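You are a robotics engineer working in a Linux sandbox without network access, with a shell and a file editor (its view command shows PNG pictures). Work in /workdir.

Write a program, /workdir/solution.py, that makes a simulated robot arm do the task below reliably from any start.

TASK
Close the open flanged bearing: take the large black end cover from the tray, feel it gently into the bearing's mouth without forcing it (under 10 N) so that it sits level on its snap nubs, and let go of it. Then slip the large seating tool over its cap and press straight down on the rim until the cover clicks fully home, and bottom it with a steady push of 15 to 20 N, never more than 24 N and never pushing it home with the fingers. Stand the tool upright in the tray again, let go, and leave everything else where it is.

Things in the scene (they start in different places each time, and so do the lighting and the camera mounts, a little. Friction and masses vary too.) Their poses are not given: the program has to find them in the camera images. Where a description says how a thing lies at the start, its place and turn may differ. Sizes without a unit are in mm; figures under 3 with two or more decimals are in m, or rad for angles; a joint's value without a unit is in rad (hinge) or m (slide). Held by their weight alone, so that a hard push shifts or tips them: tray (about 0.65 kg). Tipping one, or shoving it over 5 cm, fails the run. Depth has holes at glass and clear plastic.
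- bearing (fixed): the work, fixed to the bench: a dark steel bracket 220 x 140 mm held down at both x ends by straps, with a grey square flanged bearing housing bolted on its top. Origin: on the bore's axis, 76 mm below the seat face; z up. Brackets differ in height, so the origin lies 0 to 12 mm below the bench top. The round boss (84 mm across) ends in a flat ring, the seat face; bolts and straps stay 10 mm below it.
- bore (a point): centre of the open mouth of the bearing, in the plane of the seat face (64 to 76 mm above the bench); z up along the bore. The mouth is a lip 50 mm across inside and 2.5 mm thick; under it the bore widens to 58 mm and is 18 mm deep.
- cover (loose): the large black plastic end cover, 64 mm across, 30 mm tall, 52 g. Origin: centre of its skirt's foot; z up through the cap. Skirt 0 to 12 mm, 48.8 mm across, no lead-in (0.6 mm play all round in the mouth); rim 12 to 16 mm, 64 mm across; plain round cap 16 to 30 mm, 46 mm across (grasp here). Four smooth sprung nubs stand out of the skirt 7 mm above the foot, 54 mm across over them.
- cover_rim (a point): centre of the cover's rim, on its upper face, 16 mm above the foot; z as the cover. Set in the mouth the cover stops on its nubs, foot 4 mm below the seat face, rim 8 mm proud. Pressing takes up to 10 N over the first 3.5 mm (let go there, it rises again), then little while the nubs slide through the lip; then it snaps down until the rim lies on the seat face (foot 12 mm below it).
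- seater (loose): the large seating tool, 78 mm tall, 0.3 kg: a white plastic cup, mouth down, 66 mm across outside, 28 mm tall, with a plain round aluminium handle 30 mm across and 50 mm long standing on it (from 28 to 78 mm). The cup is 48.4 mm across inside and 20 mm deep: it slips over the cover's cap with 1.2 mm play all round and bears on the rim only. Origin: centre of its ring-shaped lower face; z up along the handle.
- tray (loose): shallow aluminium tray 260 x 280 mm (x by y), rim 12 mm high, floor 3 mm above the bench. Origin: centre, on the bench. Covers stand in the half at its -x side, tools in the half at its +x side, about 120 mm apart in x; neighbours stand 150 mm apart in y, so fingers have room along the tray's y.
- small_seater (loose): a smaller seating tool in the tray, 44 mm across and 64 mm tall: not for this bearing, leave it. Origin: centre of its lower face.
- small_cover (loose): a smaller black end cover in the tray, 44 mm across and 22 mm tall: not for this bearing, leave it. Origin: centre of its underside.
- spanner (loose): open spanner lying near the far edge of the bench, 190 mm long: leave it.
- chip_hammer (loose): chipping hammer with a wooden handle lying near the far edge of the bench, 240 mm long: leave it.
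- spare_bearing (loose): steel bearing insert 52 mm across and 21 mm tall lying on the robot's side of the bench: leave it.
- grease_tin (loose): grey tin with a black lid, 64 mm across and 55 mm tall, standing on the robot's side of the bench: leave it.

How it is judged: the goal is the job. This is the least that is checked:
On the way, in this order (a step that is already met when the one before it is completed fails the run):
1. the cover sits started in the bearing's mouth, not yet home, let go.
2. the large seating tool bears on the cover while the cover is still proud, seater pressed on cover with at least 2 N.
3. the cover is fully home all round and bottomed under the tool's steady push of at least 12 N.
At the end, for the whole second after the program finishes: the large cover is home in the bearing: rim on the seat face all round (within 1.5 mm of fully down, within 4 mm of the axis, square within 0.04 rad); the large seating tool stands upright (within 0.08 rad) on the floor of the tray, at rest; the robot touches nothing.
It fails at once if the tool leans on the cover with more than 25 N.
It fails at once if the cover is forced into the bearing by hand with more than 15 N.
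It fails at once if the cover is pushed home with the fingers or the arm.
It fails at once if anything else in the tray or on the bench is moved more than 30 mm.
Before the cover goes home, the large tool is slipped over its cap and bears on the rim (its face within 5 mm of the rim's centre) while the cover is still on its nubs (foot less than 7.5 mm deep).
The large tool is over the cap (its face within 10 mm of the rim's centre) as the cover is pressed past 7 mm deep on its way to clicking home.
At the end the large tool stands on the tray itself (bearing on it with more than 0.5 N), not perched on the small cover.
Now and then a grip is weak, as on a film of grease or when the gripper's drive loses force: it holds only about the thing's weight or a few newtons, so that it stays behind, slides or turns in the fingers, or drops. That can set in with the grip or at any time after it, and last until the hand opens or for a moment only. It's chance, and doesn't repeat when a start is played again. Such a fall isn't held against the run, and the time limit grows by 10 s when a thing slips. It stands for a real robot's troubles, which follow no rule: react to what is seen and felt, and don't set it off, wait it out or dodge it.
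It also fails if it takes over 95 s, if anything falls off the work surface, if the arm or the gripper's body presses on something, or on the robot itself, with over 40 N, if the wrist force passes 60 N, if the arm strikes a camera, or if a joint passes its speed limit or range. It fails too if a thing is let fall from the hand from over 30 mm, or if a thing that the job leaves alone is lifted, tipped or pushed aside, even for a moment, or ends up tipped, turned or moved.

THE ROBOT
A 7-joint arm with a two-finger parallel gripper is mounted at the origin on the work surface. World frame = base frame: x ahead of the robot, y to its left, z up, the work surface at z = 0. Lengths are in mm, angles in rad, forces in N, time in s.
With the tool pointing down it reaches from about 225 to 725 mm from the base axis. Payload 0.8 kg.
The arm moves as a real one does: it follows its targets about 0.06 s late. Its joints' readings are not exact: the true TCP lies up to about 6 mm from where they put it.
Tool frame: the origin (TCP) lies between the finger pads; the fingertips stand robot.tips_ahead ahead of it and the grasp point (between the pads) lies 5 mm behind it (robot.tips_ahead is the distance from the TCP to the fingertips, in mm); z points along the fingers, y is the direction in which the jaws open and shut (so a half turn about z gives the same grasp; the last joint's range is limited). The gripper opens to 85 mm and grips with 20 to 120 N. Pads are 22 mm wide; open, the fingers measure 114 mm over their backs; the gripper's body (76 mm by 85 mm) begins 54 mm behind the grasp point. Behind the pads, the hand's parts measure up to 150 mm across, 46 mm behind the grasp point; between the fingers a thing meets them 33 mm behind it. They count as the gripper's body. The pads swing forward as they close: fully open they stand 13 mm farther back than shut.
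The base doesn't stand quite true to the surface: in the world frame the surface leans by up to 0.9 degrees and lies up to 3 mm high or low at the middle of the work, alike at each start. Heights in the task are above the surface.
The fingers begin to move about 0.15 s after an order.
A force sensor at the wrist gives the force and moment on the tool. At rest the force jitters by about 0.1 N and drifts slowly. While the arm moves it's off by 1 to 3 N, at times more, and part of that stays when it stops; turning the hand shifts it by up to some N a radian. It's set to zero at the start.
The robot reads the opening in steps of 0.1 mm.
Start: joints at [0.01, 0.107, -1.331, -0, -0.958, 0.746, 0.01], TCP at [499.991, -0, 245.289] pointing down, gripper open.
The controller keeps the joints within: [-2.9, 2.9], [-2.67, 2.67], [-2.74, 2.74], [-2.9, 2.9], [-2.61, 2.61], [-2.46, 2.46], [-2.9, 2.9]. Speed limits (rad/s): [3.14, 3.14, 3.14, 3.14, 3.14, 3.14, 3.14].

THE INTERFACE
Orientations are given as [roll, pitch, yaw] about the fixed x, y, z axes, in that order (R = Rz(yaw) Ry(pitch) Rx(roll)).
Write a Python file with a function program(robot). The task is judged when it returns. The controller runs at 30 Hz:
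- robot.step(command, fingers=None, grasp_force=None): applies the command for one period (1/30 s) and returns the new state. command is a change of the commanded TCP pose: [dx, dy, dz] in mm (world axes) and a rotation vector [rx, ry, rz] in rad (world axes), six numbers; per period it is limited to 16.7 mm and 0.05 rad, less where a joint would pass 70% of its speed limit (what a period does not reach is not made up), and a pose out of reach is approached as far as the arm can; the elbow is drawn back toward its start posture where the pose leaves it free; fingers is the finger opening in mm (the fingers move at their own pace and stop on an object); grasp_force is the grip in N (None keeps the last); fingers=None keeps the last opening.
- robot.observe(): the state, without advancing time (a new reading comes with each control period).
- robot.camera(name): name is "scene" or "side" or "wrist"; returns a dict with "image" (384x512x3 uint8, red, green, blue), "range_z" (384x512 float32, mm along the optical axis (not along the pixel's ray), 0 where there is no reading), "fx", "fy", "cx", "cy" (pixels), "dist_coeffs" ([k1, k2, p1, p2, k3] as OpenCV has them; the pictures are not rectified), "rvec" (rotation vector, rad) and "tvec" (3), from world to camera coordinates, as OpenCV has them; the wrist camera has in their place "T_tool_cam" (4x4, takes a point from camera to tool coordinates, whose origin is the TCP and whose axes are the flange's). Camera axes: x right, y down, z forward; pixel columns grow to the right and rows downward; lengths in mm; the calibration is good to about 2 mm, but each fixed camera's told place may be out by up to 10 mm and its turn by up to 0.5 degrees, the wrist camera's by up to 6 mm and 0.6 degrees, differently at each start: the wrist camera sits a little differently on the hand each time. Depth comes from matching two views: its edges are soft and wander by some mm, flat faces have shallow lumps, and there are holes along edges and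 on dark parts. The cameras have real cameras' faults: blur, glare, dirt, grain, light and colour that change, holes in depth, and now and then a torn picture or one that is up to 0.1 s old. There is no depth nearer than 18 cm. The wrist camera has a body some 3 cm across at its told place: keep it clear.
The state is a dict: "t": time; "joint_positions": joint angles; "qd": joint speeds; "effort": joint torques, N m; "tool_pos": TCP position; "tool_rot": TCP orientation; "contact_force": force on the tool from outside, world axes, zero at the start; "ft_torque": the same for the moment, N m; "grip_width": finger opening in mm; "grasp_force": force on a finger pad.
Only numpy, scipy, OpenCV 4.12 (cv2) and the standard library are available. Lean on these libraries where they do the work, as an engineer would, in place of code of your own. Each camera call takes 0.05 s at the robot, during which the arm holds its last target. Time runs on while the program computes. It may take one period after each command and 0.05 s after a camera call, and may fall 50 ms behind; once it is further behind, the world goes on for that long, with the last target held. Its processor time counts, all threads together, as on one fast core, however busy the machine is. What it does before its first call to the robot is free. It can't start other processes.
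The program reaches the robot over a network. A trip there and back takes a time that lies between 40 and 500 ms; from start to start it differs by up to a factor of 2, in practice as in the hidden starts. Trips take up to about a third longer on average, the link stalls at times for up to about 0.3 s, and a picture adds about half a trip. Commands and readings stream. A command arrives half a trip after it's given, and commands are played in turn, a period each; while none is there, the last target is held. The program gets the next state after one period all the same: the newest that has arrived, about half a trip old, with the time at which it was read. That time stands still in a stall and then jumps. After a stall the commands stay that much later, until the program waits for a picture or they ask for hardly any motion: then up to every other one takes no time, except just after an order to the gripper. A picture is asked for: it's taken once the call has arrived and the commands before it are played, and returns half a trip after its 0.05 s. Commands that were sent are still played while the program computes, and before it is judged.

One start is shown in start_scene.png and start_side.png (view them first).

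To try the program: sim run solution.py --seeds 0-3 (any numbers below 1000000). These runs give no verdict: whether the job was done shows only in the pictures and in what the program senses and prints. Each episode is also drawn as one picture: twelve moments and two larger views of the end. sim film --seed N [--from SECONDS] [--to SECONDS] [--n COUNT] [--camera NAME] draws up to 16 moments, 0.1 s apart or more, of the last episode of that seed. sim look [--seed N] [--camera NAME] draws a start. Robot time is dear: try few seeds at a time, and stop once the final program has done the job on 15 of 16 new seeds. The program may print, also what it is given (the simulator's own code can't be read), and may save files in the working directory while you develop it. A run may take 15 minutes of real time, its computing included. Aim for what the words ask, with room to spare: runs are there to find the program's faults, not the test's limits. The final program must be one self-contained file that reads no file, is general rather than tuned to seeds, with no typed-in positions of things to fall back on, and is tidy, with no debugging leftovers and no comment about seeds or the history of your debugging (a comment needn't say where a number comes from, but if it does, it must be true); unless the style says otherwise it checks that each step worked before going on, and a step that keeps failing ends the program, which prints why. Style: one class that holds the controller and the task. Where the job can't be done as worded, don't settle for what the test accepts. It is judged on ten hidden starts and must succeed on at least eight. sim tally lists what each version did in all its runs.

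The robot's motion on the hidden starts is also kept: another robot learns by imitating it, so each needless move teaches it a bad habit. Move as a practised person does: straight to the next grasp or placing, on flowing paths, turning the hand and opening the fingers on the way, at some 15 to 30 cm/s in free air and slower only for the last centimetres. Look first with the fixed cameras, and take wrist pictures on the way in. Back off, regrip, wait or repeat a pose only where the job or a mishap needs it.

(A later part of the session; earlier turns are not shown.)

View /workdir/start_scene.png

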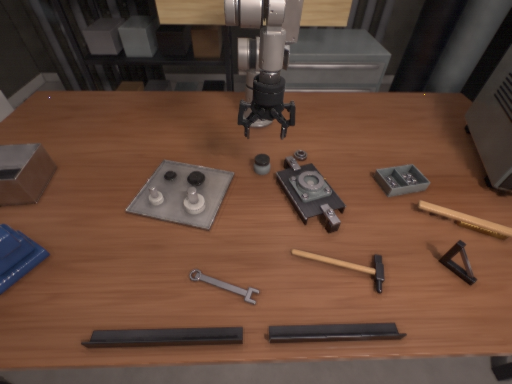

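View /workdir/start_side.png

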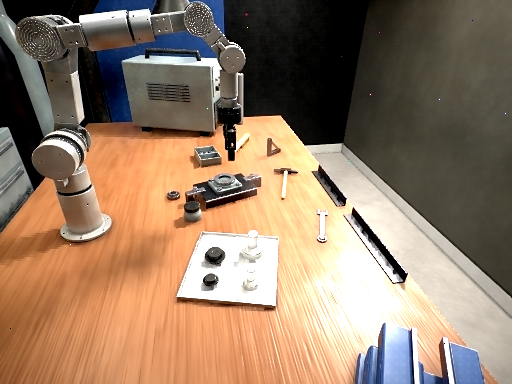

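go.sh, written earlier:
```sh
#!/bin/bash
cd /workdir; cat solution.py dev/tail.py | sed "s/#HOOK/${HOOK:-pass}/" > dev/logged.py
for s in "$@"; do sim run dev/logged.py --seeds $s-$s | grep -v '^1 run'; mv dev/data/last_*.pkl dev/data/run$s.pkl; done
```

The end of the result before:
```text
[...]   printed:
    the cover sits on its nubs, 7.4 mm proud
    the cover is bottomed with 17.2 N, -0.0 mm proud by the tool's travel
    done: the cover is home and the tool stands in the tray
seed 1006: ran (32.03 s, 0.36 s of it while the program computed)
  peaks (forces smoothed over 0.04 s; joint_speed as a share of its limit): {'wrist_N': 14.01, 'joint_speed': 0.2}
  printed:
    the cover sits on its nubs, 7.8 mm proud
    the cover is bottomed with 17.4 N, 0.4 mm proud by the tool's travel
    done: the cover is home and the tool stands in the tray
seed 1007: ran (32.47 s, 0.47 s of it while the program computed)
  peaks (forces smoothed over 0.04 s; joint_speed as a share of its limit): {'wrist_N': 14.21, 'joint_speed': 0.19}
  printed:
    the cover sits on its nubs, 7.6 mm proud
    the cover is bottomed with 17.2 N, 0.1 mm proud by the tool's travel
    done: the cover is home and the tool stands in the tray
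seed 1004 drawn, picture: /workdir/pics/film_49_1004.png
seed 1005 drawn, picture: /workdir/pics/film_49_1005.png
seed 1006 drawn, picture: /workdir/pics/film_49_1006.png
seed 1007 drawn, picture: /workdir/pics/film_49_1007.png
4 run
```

```bash
cd /workdir && md5sum solution.py && cat solution.py
```

```bash
cd /workdir && sim tally | tail -20; ls pics | tail -20; cat dev/go.sh
```

```text
1397ac2394702cf6122970e2690cf658  solution.py
"""Close the flanged bearing: start the cover in its mouth, press it home with the
seating tool, and stand the tool back in the tray.

Units are mm, rad, N and s.  A hand pose is [x, y, z, lean_x, lean_y, yaw]: the TCP, a
rotation vector that leans the hand away from straight down, and its turn.  A thing's
place is the centre of its top face, and its foot the centre of its underside.
"""
from collections import Counter, deque, namedtuple

import cv2
import numpy as np
from scipy.optimize import least_squares
from scipy.spatial import ConvexHull, KDTree
from scipy.spatial.transform import Rotation

cv2.setNumThreads(1)

DT = 1 / 30
UP = np.array([0.0, 0.0, 1.0])
START_POSE = (499.991, 0.0, 245.289, 0.0, 0.0, 0.0)     # the controller's first target
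FAST, LIFT, NEAR, LANDING = 270.0, 160.0, 90.0, 50.0    # mm/s
TURN_RATE = 1.2
ARM_STIFFNESS = 4.0                 # N/mm, vertical
FEEL_FORCE, PRESS_FORCE = 3.0, 17.5
TRIES = 5

# Every wrist look is taken from the same offset to the grasp or placing that follows it,
# so that the camera's errors at the one cancel those at the other.
LOOK_BACK, LOOK_UP = 30.0, 70.0
MAP_LOW, MAP_HIGH, MAP_CELL = np.array([160.0, -520.0]), np.array([800.0, 520.0]), 4.0
LEVEL = 0.045                       # a face that leans less than this is taken to be level

TRAY_FLOOR = 3.0
SKIRT_RADIUS, CAP_HEIGHT, NUB_DEPTH = 24.4, 14.0, 4.0
CAP_ON_NUBS, CAP_HOME = 26.0, 18.0  # the cap's top over the seat face
CUP_RADIUS = 33.0
FINGER_ROOM = 18.0                  # how much wider than a thing the fingers open

# height:  of its top over the tray's floor
# profile: rings (inner radius, outer radius, lowest, highest) that it shows in a height map
# face:    radii between which its top is flat
# edges:   round edges of its flat faces (depth under the top, radius, +1 outer or -1 inner)
# outline: arcs seen when it is held (radius, height over its foot, from angle, to angle)
# hang:    the TCP's height over its foot when it is held
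# width, grip, weight: its width at the pads, the grip force and its weight
Shape = namedtuple("Shape", "height profile face edges outline hang width grip weight", defaults=[None] * 5)
SHAPES = {
    "bore": Shape(height=67.0, profile=[(0, 17, 35, 66), (28, 39, 60, 80), (50, 64, 25, 66)],
                  face=(28, 39), edges=[(0, 25, -1), (0, 42, 1)]),
    "cover": Shape(height=30.0, profile=[(0, 19, 26, 39), (26, 30, 10, 28), (38, 48, -90, 12)],
                   face=(0, 19), edges=[(0, 23, 1), (14, 32, 1)],
                   outline=[(31.6, 12, -0.95, 0.95), (22.9, 30, -1, 1), (22.6, 30, 2.4, 3.9)],
                   hang=30.0, width=46.0, grip=60.0, weight=0.5),
    "seater": Shape(height=78.0, profile=[(0, 11, 68, 88), (21, 30, 24, 42), (39, 48, -90, 12)],
                    face=(0, 12), edges=[(0, 15, 1), (50, 33, 1)],
                    outline=[(32.8, 0, -0.8, 0.8), (32.7, 28, -1.7, -1.1), (32.7, 28, -1.1, 1.1), (32.7, 28, 1.1, 1.7),
                             (14.2, 78, -1.2, 1.2), (14.2, 78, 2.0, 4.3)],
                    hang=58.0, width=30.0, grip=80.0, weight=2.9),
}
STANDING_COVER_OUTLINE = [(31.6, 16, -1.6, -0.1), (31.6, 16, 0.1, 1.6), (22.6, 30, 2.4, 3.9)]


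class BearingCloser:
    """The arm's controller, its eyes and the job."""

    def __init__(self, robot):
        self.robot = robot
        self.state = robot.observe()
        self.recent = deque([self.state] * 2, maxlen=6)
        self.pose = np.array(START_POSE)    # as commanded
        self.zero = np.zeros(3)             # the wrist force when nothing is touched

        self.rays = {}
        self.pad_views = []
        self.camera_shift = np.zeros(3)     # the wrist camera's true place less its told one
        self.camera_drift = None            # its sideways error per mm ahead of the TCP

        self.plane = self.lean = None       # the bench, and the hand's lean that is square to it
        self.relief = None                  # what stands on the bench and stays there
        self.place = {}                     # None for a thing that is lost
        self.last_seen = None               # where to start looking for that one
        self.tray_spot = {}                 # a thing's foot and the hand's yaw at its first grasp
        self.bearing_yaw = None             # the hand's yaw when the bearing was measured

        self.held = None
        self.in_hand = None                 # the held thing's foot in tool axes
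        self.cover_started = self.cover_home = self.tool_back = False

    # ------------------------------------------------------------------ motion

    @staticmethod
    def turn(pose):
        return Rotation.from_rotvec([*pose[3:5], 0]) * Rotation.from_euler("z", pose[5])

    @staticmethod
    def raised(pose, height):
        return pose + [0, 0, height, 0, 0, 0]

    @staticmethod
    def tipping(yaw, angle):
        """The lean that lowers the camera's side of the hand by an angle."""
        return angle * np.array([-np.sin(yaw), np.cos(yaw)])

    def pose_over(self, point, height, yaw, back=0.0, lean=None):
        pose = np.r_[point, self.lean if lean is None else lean, yaw]
        pose[:3] += self.turn(pose).apply([-back, 0, height])
        return pose

    def pose_placing(self, point, yaw, lean=None):
        """The hand pose that brings the held thing's foot to a point."""
        return self.pose_over(point, self.in_hand[2], yaw, self.in_hand[0], lean)

    def hand(self):
        return Rotation.from_euler("xyz", self.state["tool_rot"]), np.array(self.state["tool_pos"])

    def foot(self):
        rotation, tcp = self.hand()
        return tcp + rotation.apply(self.in_hand)

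    def readings(self, key, count):
        return np.array([state[key] for state in self.recent][-count:])

    def force(self):
        return self.readings("contact_force", 2).mean(axis=0) - self.zero

    def stalled(self):
        return self.recent[-1]["t"] <= self.recent[-2]["t"]

    def step(self, pose=None, fingers=None, grip=None):
        """Run one control period, and notice if the held thing has left the fingers."""
        pose = self.pose if pose is None else pose
        spin = (self.turn(pose) * self.turn(self.pose).inv()).as_rotvec()
        self.state = self.robot.step([*(pose[:3] - self.pose[:3]), *spin], fingers, grip)
        self.recent.append(self.state)
        self.pose = pose
        if self.held and self.state["grip_width"] < SHAPES[self.held].width - 7:
            self.last_seen = self.foot()
            stayed_behind = np.linalg.norm(self.last_seen[:2] - self.place[self.held][:2]) < 20
            if not stayed_behind:
                self.place[self.held] = None
            self.held = None

    def move(self, legs, fingers=None, guard=np.inf):
        """Flow through (pose, speed) legs.

        Stops and returns False if the load is lost, or lands early with more than guard N.
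        """
        poses, times = [self.pose], [0.0]
        for pose, speed in legs:
            change = pose - poses[-1]
            times.append(times[-1] + max(np.linalg.norm(change[:3]) / speed,
                                         np.linalg.norm(change[3:]) / TURN_RATE, 1e-3))
            poses.append(pose)
        kernel = np.convolve(np.ones(7), np.ones(7)) / 49    # rounds the corners and calms the arm's sway
        ticks = DT * np.arange(2 - len(kernel), np.ceil(times[-1] / DT) + len(kernel))
        path = np.stack([np.convolve(np.interp(ticks, times, column), kernel, "valid")
                         for column in np.transpose(poses)], axis=1)
        carried = self.held
        for pose in path:
            stride = pose - self.pose
            self.step(pose, fingers)
            if self.held != carried:
                for share in np.linspace(0.85, 0, 7):
                    self.step(self.pose + share * stride)
                return False
            landing = stride[2] < 0 and np.linalg.norm(pose[:3] - path[-1, :3]) < 35
            if landing and self.force()[2] > guard:
                self.step(self.raised(self.pose, self.state["tool_pos"][2] - self.pose[2]))
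                return False
        return True

    def route(self, goal, lift=0.0):
        """Legs to a pose: straight up by lift, then the shortest way over what stands between."""
        headroom = {None: 35.0, "cover": 50.0, "seater": 90.0}[self.held]
        start = self.raised(self.pose, lift)
        shares = np.linspace(0, 1, 25)
        track = start + shares[:, None] * (goal - start)
        xy, height = self.obstacles(self.held)
        near = np.linalg.norm(track[:, None, :2] - xy, axis=2) < 70
        track[:, 2] = np.maximum(track[:, 2], self.bench(track) + (near * height).max(axis=1) + headroom)
        skyline = ConvexHull(np.vstack([np.c_[shares, track[:, 2]], [0.5, -1000]]))
        over = [(track[index], FAST) for index in sorted(skyline.vertices)[:-1]]
        return [(self.raised(self.pose, min(lift, 7.0)), LANDING), (start, LIFT), *over, (goal, FAST)]

    def settle(self):
        """Let the arm come to rest in free air, and zero the force there."""
        for count in range(40):
            self.step()
            rotation, tcp = self.hand()
            turn = rotation * Rotation.from_euler("x", np.pi)
            arrived = (np.linalg.norm(tcp - self.pose[:3]) < 1.0 + 0.05 * count
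                       and (self.turn(self.pose).inv() * turn).magnitude() < 0.015)
            sway = np.ptp(self.readings("tool_pos", 4), axis=0).max()
            if count >= 3 and sway < 0.5 and arrived and not self.stalled():
                break
        else:   # the controller has cut some motion short, so go on from where the arm is
            lean = Rotation.align_vectors([turn.apply(UP)], [UP])[0].as_rotvec()[:2]
            self.pose = np.r_[tcp, lean, self.pose[5]]
            self.pose[5] += (self.turn(self.pose).inv() * turn).as_rotvec()[2]
        self.zero = self.readings("contact_force", 6).mean(axis=0)

    def yielding(self, aim, speed, side_push=(0.0, 0.0)):
        """The foot's next target: it sinks until it touches, then rests lightly and gives way sideways.

        The arm works off a lasting position error with growing force, so in contact the
        target is set from where the foot is.
        """
        if self.stalled():
            return aim
        foot, force, aim = self.foot(), self.force(), aim.copy()
        if force[2] < 1.0:
            aim[2] = max(aim[2] - speed * DT, min(aim[2], foot[2] - 1.0 - 0.2 * speed))
        else:
            aim[2] += 0.6 * (foot[2] + 0.2 * (force[2] - FEEL_FORCE) - aim[2])
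        if np.linalg.norm(force) > 1.3:
            aim[:2] += 0.35 * (foot[:2] + 0.6 * (force[:2] + side_push) - aim[:2])
        return aim

    # ------------------------------------------------------------------ depth

    def picture(self, camera):
        """A camera's picture.  The wrist's is taken again if the arm has swayed meanwhile."""
        for _ in range(4):
            before = self.hand()
            view = dict(self.robot.camera(camera))
            self.state = self.robot.observe()
            after = self.hand()
            if camera != "wrist" or np.linalg.norm(after[1] - before[1]) < 0.8:
                break
        if camera not in self.rays:
            matrix = np.array([[view["fx"], 0, view["cx"]], [0, view["fy"], view["cy"]], [0, 0, 1]])
            rows, cols = np.indices(view["range_z"].shape, dtype=np.float32)
            flat = cv2.undistortPoints(np.dstack([cols, rows]).reshape(-1, 1, 2), matrix,
                                       np.asarray(view["dist_coeffs"], float))
            self.rays[camera] = np.c_[flat[:, 0], np.ones(len(flat), np.float32)]
        view["rays"], view["opening"] = self.rays[camera], self.state["grip_width"]
        view["hand"] = Rotation.concatenate([before[0], after[0]]).mean(), (before[1] + after[1]) / 2
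        return view

    def cloud(self, view):
        """A view's depth as world points over the work area."""
        depth = view["range_z"].ravel()
        points = view["rays"][depth > 0] * depth[depth > 0, None]
        if "rvec" in view:
            points = (points - view["tvec"]) @ Rotation.from_rotvec(view["rvec"]).as_matrix()
        else:
            (rotation, tcp), mount = view["hand"], np.asarray(view["T_tool_cam"])
            points = points @ mount[:3, :3].T + mount[:3, 3] + self.camera_shift
            points[:, 1] += (self.camera_drift or 0.0) * points[:, 2]
            points = points @ rotation.as_matrix().T + tcp
        x, y = points[:, 0], points[:, 1]
        return points[(x > MAP_LOW[0]) & (x < MAP_HIGH[0]) & (y > MAP_LOW[1]) & (y < MAP_HIGH[1])]

    @staticmethod
    def fit_plane(points, level, bands):
        """The plane z = a x + b y + c through the points near a level, in ever narrower bands."""
        points = points[::max(1, len(points) // 4000)]
        terms = np.c_[points[:, :2], np.ones(len(points))]
        plane = np.array([0.0, 0.0, level])
        for band in bands:
            close = abs(points[:, 2] - terms @ plane) < band
            if close.sum() >= 20:
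                plane = np.linalg.lstsq(terms[close], points[close, 2], rcond=None)[0]
        return plane

    def bench(self, points, plane=None):
        """The z of the bench, or of another plane, under points."""
        plane = self.plane if plane is None else plane
        return points[..., :2] @ plane[:2] + plane[2]

    def height_map(self, points, low, high, cell, plane=None):
        """The greatest height over the bench in each cell; -99 where nothing is seen."""
        size = np.ceil((high - low) / cell).astype(int)
        row, col = np.floor((points[:, :2] - low) / cell).astype(int).T
        height = (points[:, 2] - self.bench(points, plane)).astype(np.float32)
        keep = (row >= 0) & (row < size[0]) & (col >= 0) & (col < size[1]) & (height < 185)
        grid = np.full(size.prod(), -99, np.float32)
        np.maximum.at(grid, (row * size[1] + col)[keep], height[keep])
        return grid.reshape(size)

    def fixed_maps(self):
        """The fixed cameras' height maps, and the bench as each sees it."""
        grids, planes = [], []
        for camera in ("scene", "side"):
            points = self.cloud(self.picture(camera))
            planes.append(self.fit_plane(points, 0.0, (25, 10, 5, 3)))
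            grids.append(self.height_map(points, MAP_LOW, MAP_HIGH, MAP_CELL, planes[-1]))
        return grids, planes

    @staticmethod
    def match(grid, name, cell, base=0.0):
        """How well, from 0 to 1, a thing raised by base fits a height map at each cell."""
        seen = (grid > -99).astype(np.float32)
        score = 1.0
        for inner, outer, low, high in SHAPES[name].profile:
            span = cell * np.arange(-int(outer / cell), int(outer / cell) + 1)
            radius = np.hypot(*np.meshgrid(span, span))
            ring = ((radius >= inner) & (radius <= outer)).astype(np.float32)
            fits = seen * ((grid > base + low) & (grid < base + high))
< truncated lines 301-615 >
...depth reached.

        If it is tilted, its low side passes the mate's edge first and guides the rest.  It starts
        offset along the hand's x axis, so that the low side is clear, is drawn the other way if it
        catches, and is set upright once it has entered.
        """
        ahead = np.array([np.cos(yaw), np.sin(yaw), 0])
        tipping, dip = self.tipping(yaw, tilt), tilt * SKIRT_RADIUS
        aim = entry + offset * ahead + (dip + 2.5) * UP
        start = self.pose_placing(aim, yaw, self.lean + tipping)
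        over = self.raised(start, np.clip(self.pose[2] - start[2], 0, 16))
        if not self.held or not self.move([(over, FAST), (start, LANDING)], guard=5.0):
            return -np.inf
        righted, caught, resting = 0.0 if tilt else 1.0, 0, 0
        for _ in range(210):
            depth, load = entry[2] - self.foot()[2], self.force()[2]
            resting = resting + 1 if righted == 1 and load > 1.5 else 0
            if resting >= 6 or righted == 1 and depth > travel - 0.5 or not self.held:
                break
            entered = depth > dip + 0.5
            caught += not entered and load > 1.3
            if righted < 1 and (righted or entered or caught > 45):
                righted = min(1.0, righted + 1 / 16)
                if not caught:
                    aim = aim - offset * ahead / 16
            push = -1.5 * np.sign(offset) * ahead[:2] * (caught > 0 and not righted)
            aim = self.yielding(aim, 14.0 if entered and depth < travel - 11 else 4.5, push)
            aim[2] = max(aim[2], entry[2] - travel)
            self.step(self.pose_placing(aim, yaw, self.lean + tipping * np.cos(righted * np.pi / 2) ** 2))
        return depth

    def press(self, lowest):
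        """Press straight down until the force has stood in its band for a second.

        False if the tool seems to pass lowest, for then it is sliding in the fingers.
        """
        unplayed, steady = deque(maxlen=7), 0       # steps that do not show in the force yet
        for _ in range(240):
            load, sink = self.force()[2], 0.0
            if not self.stalled():
                to_go = (PRESS_FORCE - load) / ARM_STIFFNESS - sum(unplayed)
                sink = float(np.clip(0.35 * to_go, -18 * DT, 8 * DT))
                unplayed.append(sink)
                steady = steady + 1 if abs(load - PRESS_FORCE) < 2 else 0
            self.step(self.raised(self.pose, -sink))
            if not self.held or self.foot()[2] < lowest:
                return False
            if steady * DT > 1.0:
                return True
        return False

    def land(self, legs, spot, yaw, lean=None):
        """Follow legs, then lower the held thing until a spot bears it.  False if it is lost on the way."""
        self.move(legs + [(self.pose_placing(spot + 3 * UP, yaw, lean), LANDING)], guard=6.0)
        aim = self.pose[:3] - self.pose_placing(np.zeros(3), yaw, lean)[:3]
        for _ in range(240):
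            borne = self.readings("contact_force", 3)[:, 2].min() > self.zero[2] + 1.5
            if not self.held or borne or self.foot()[2] < spot[2] - 12:
                break
            aim = self.yielding(aim, 8.0)
            self.step(self.pose_placing(aim, yaw, lean))
        return self.held is not None

    def set_down(self, lift=40.0):
        """Stand the held thing on its own spot in the tray and let go.  False if it is lost on the way."""
        if not self.held:
            return False
        spot, yaw = self.tray_spot[self.held]
        landed = self.land(self.route(self.pose_placing(spot + 32 * UP, yaw), lift), spot, yaw)
        self.let_go(spot)
        return landed

    def take_fallen(self, foot, heading, droop):
        """Lift the lying tool by its handle, the hand leaning toward the handle's end as far as it can.

        Returns that lean's angle, or None.  The cup's lowest edge counts as the held tool's foot.
        """
        frame = Rotation.from_euler("ZY", [heading, droop])
        handle, edge = foot + frame.apply([60, 0, 2]), foot + frame.apply([0, 0, -CUP_RADIUS])
        outward = np.arctan2(handle[1], handle[0])
        yaw = outward + np.clip((heading - outward + np.pi) % (2 * np.pi) - np.pi, -2.6, 2.6)   # the last joint's range
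        xy, height = self.obstacles("seater")
        crowded = np.any((height > 50) & (np.linalg.norm(xy - (handle + frame.apply([80, 0, 0]))[:2], axis=1) < 70))
        for angle in (0.2,) if crowded else (0.5, 0.35, 0.2):
            lean = self.lean + self.tipping(yaw, angle)
            if np.linalg.norm(self.pose_over(handle, 360, yaw, lean=lean)[:2]) < 740:           # the wrist's reach
                break
        near = self.pose_over(handle, 55, yaw, lean=lean)
        self.move([(self.raised(near, 70), FAST), (near, LIFT)])
        self.settle()
        self.move([(near, LIFT), (self.pose_over(handle, 0, yaw, lean=lean), LANDING)], guard=6.0)
        self.place["seater"] = handle
        taken = any(self.close_fingers("seater", edge) for _ in range(2))
        lifted = self.move([(self.raised(self.pose, 15), LANDING), (self.raised(self.pose, 165), LIFT)])
        return angle if taken and lifted else None

    def stand_up(self, lying):
        """Put the fallen tool back on its spot in the tray.  Returns its place there, or None.

        The hand leans over until the tool is so near upright that it rights itself when let go.
        It leans to a side, for with the fingers pointing away from the base the wrist is singular.
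        """
        print("the tool lies on its side; standing it up")
        angle = self.take_fallen(lying[:3], *lying[3:])
        if angle is None:
            return None
        angle -= np.pi / 2 + lying[4] - 0.42        # leaves the tool 0.42 from upright
        (spot, _), (xy, height) = self.tray_spot["seater"], self.obstacles("seater")

        def room(yaw):
            ahead, aside = ((xy - spot[:2]) @ Rotation.from_euler("z", yaw).as_matrix()[:2, :2]).T
            under = (ahead < 0) & (abs(aside) < 85)
            return np.min(40 + ahead[under] / np.tan(angle) - height[under], initial=40)

        yaw = max(np.arctan2(spot[1], spot[0]) + np.array([-1.1, 1.1]), key=room)
        lean, edge = self.lean + self.tipping(yaw, angle), spot + CUP_RADIUS * np.array([np.cos(yaw), np.sin(yaw), 0])
        above = self.pose_placing(edge + 20 * UP, yaw, lean)
        if self.move([(self.pose_over(spot, 185, yaw), FAST), (self.raised(above, 70), LIFT), (above, LIFT)]):
            self.settle()
        if not self.held or not self.land([(above, LIFT)], edge, yaw, lean):
            return None
        self.let_go(spot)
        clear = self.pose_over(self.pose[:3], 50, yaw, lean=lean)
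        self.move([(clear, LIFT), (self.raised(clear, 60), LIFT)])
        return self.place["seater"]

    # ------------------------------------------------------------------ the job
    # Each step returns None when it has worked, and otherwise what went wrong.

    def survey(self):
        """Find the bench, what stands on it, and the three things of the job."""
        grids, planes = self.fixed_maps()
        view = self.picture("wrist")
        self.pad_views = []
        self.calibrate_by_pads(view)
        points = self.cloud(view)
        planes.append(self.fit_plane(points, 0.0, (25, 8, 4, 2)))
        slope, middle = np.mean(planes, axis=0)[:2], points.mean(axis=0)
        self.plane = np.r_[slope, self.bench(middle, planes[-1]) - slope @ middle[:2]]
        self.lean = np.array([slope[1], -slope[0]])

        places = {name: self.spot_from_afar(grids, name) for name in SHAPES}
        for name, place in places.items():
            if place is None:
                return f"the fixed cameras do not show the {name}"
        relief = cv2.medianBlur(np.maximum(*grids), 3)
        cells = np.argwhere((relief > 14) & (relief < 100))
        xy = MAP_LOW + (cells + 0.5) * MAP_CELL
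        stays = np.all([np.linalg.norm(xy - places[name][:2], axis=1) > 50 for name in ("cover", "seater")], axis=0)
        self.place, self.relief = places, (xy[stays], relief[tuple(cells[stays].T)])
        return None

    def in_mouth(self, top, lean):
        """Whether the cover, as measured, sits level in the bearing's mouth."""
        offset = top - self.place["bore"]
        return (np.linalg.norm(offset[:2]) < 3 and CAP_HOME - 2 < offset[2] < CAP_ON_NUBS + 1.5
                and np.linalg.norm(lean - self.lean) < LEVEL)

    def insert_cover(self):
        """Carry the held cover to the bearing, feel it into the mouth and let go."""
        yaw = self.pose[5]
        found, view = self.look("bore", yaw, lift=25)
        if not self.held:
            return "the cover slipped out of the fingers"
        slide, swing, _ = self.slip_in_hand(view)
        if not found or slide > 3.0 or swing > 0.1:
            self.set_down(lift=0)
            return "the cover moved in the fingers" if found else "the bearing's mouth is not to be seen"
        self.place["bore"], self.bearing_yaw = found[0], yaw
        entered = any(self.feel_in(found[0], yaw, tilt, offset, NUB_DEPTH) > NUB_DEPTH - 1.7
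                      for tilt, offset in ((0.055, -1.0), (0.08, -3.0)))
        if not self.held:
            return "the cover slipped out of the fingers"
        if not entered:
            self.set_down()
            self.camera_drift = None
            return "the cover did not enter the mouth"
        self.let_go(found[0] - NUB_DEPTH * UP)
        return None

    def start_cover(self):
        """Leave the cover level on its nubs in the mouth."""
        found = self.locate("cover")
        if not found:
            return "the cover is not to be seen upright anywhere"
        if not self.in_mouth(*found):
            if not self.grasp("cover", *found):
                return "the fingers did not take hold of the cover's cap"
            if trouble := self.insert_cover():
                return trouble
            found = self.locate("cover", self.pose[5])
            if not found or not self.in_mouth(*found):
                return "the cover does not sit level in the mouth"
        proud = found[0][2] - self.place["bore"][2] - CAP_HOME
        if proud > (CAP_ON_NUBS - CAP_HOME) / 2:
            print(f"the cover sits on its nubs, {proud:.1f} mm proud")
        else:
            print("warning: the cover is already down, before the tool has pressed it")
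        self.cover_started, self.bearing_yaw = True, self.pose[5]
        return None

    def slip_over_cap(self):
        """Carry the held tool to the cover and lower it over the cap until it bears on the rim."""
        cap, yaw = self.place["cover"], self.bearing_yaw
        if self.move(self.route(self.pose_placing(cap + 32 * UP, yaw), lift=45)):
            self.settle()
        if not self.held:
            return "the tool slipped out of the fingers"
        slide, _, aside = self.slip_in_hand(self.picture("wrist"))
        if slide > 20 or aside > 3.5:
            self.set_down(lift=0)
            return "the tool moved in the fingers"
        if slide > 4:
            print(f"the tool has slid {slide:.0f} mm in the fingers")
            self.in_hand = self.in_hand + slide * UP
        entered = any(self.feel_in(cap, yaw, tilt, offset, CAP_HEIGHT + 7) > CAP_HEIGHT / 2
                      for tilt, offset in ((0.0, 0.0), (0.07, 2.0)))
        if not self.held:
            return "the tool slipped out of the fingers"
        if not entered:
            if self.set_down(lift=20):
                self.cover_started = False      # see again how the cover sits
            return "the tool did not go over the cap"
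        if self.force()[2] > 1.0:               # the rim tells best how far down the tool hangs
            self.in_hand = self.in_hand + (self.foot()[2] - cap[2] + CAP_HEIGHT) * UP
        return None

    def press_home(self):
        """Click the cover home with the tool and bottom it."""
        found = self.locate("seater")
        if not found:
            return "the tool is not to be seen upright anywhere"
        if not self.grasp("seater", *found):
            return "the fingers did not take hold of the tool's handle"
        offset = self.foot() - self.place["cover"]
        over_cap = np.linalg.norm(offset[:2]) < 5 and offset[2] < -CAP_HEIGHT / 2
        if not over_cap and (trouble := self.slip_over_cap()):
            return trouble
        rim_home = self.place["bore"] + (CAP_HOME - CAP_HEIGHT) * UP
        self.place["seater"] = rim_home + SHAPES["seater"].height * UP
        pushed = self.press(lowest=rim_home[2] - 3.5)
        proud = self.foot()[2] - rim_home[2]
        if not pushed or proud > 2.5:
            self.let_go(rim_home + 4 * UP)
            return "the cover did not bottom" if pushed else "the tool gave way in the fingers"
        print(f"the cover is bottomed with {self.force()[2]:.1f} N, {proud:.1f} mm proud by the tool's travel")
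        self.cover_home = True
        return None

    def in_tray(self, top, lean):
        """Whether the tool, as measured, stands upright on the tray's floor near its own spot."""
        offset = top - self.tray_spot["seater"][0] - SHAPES["seater"].height * UP
        return np.linalg.norm(offset[:2]) < 30 and abs(offset[2]) < 3 and np.linalg.norm(lean - self.lean) < LEVEL

    def return_seater(self):
        """Leave the tool upright in the tray, with the hand clear of it."""
        if not self.held:
            found = self.locate("seater")
            if not found:
                return "the tool is not to be seen upright anywhere"
            if not self.in_tray(*found) and not self.grasp("seater", *found):
                return "the fingers did not take hold of the tool's handle"
        if self.held:
            if not self.set_down():
                return "the tool slipped out of the fingers"
            found = self.locate("seater", self.pose[5])
            if not found or not self.in_tray(*found):
                return "the tool does not stand upright on the tray's floor"
        self.tool_back = True
        return None

    def next_step(self):
        if not self.place:
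            return self.survey
        if not self.cover_started:
            return self.start_cover
        if not self.cover_home:
            return self.press_home
        return None if self.tool_back else self.return_seater

    def run(self):
        failures = Counter()
        while step := self.next_step():
            if trouble := step():
                failures[step.__name__] += 1
                if failures[step.__name__] >= TRIES:
                    print(f"stopped, as {step.__name__} failed {TRIES} times: {trouble}")
                    return
                print(f"{step.__name__}: {trouble}; trying again")
        print("done: the cover is home and the tool stands in the tray")


def program(robot):
    BearingCloser(robot).run()
```

```text
versions 1-6: 16 runs
version 7, dev/logged.py: 2 runs, on seeds 2,7; peak wrist force 14 N, highest fall 90 mm, largest shift of a thing to be left alone 0 mm
version 8, dev/logged.py: 6 runs, on seeds 8-13; peak wrist force 15 N, highest fall 1 mm, largest shift of a thing to be left alone 0 mm
version 9, dev/logged.py: 1 runs, on seeds 4; peak wrist force 15 N, highest fall 1 mm, largest shift of a thing to be left alone 0 mm
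version 10, dev/logged.py: 1 runs, on seeds 6; peak wrist force 15 N, highest fall 1 mm, largest shift of a thing to be left alone 0 mm
version 11, dev/logged.py: 1 runs, on seeds 7; peak wrist force 15 N, highest fall 1 mm, largest shift of a thing to be left alone 0 mm
version 12, dev/logged.py: 6 runs, on seeds 20-25; peak wrist force 15 N, highest fall 1 mm, largest shift of a thing to be left alone 0 mm
version 13, dev/logged.py: 1 runs, on seeds 2; peak wrist force 6 N, highest fall 70 mm, largest shift of a thing to be left alone 0 mm
version 14, dev/logged.py: 2 runs, on seeds 2,7; peak wrist force 8 N, highest fall 62 mm, largest shift of a thing to be left alone 1 mm
version 15, dev/logged.py: 2 runs, on seeds 2,7; peak wrist force 16 N, highest fall 57 mm, largest shift of a thing to be left alone 0 mm
version 16, dev/logged.py: 2 runs, on seeds 2,9; peak wrist force 15 N, highest fall 76 mm, largest shift of a thing to be left alone 1 mm
version 17, dev/logged.py: 1 runs, on seeds 10; peak wrist force 14 N, highest fall 1 mm, largest shift of a thing to be left alone 0 mm
version 18, solution.py as it stands: 8 runs, on seeds 1000-1007; peak wrist force 16 N, highest fall 2 mm, largest shift of a thing to be left alone 0 mm
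film_45_1001.png
film_45_1002.png
film_45_1003.png
film_49_1004.png
film_49_1005.png
film_49_1006.png
film_49_1007.png
film_9_0.png
ih_run0.png
ih_run5.png
look_1.png
look_2.png
look_3.png
look_4.png
part_0_3.png
part_1_2.png
part_2_7.png
tmp.png
tmp2.png
tmp3.png
#!/bin/bash
cd /workdir; cat solution.py dev/tail.py | sed "s/#HOOK/${HOOK:-pass}/" > dev/logged.py
for s in "$@"; do sim run dev/logged.py --seeds $s-$s | grep -v '^1 run'; mv dev/data/last_*.pkl dev/data/run$s.pkl; done
```

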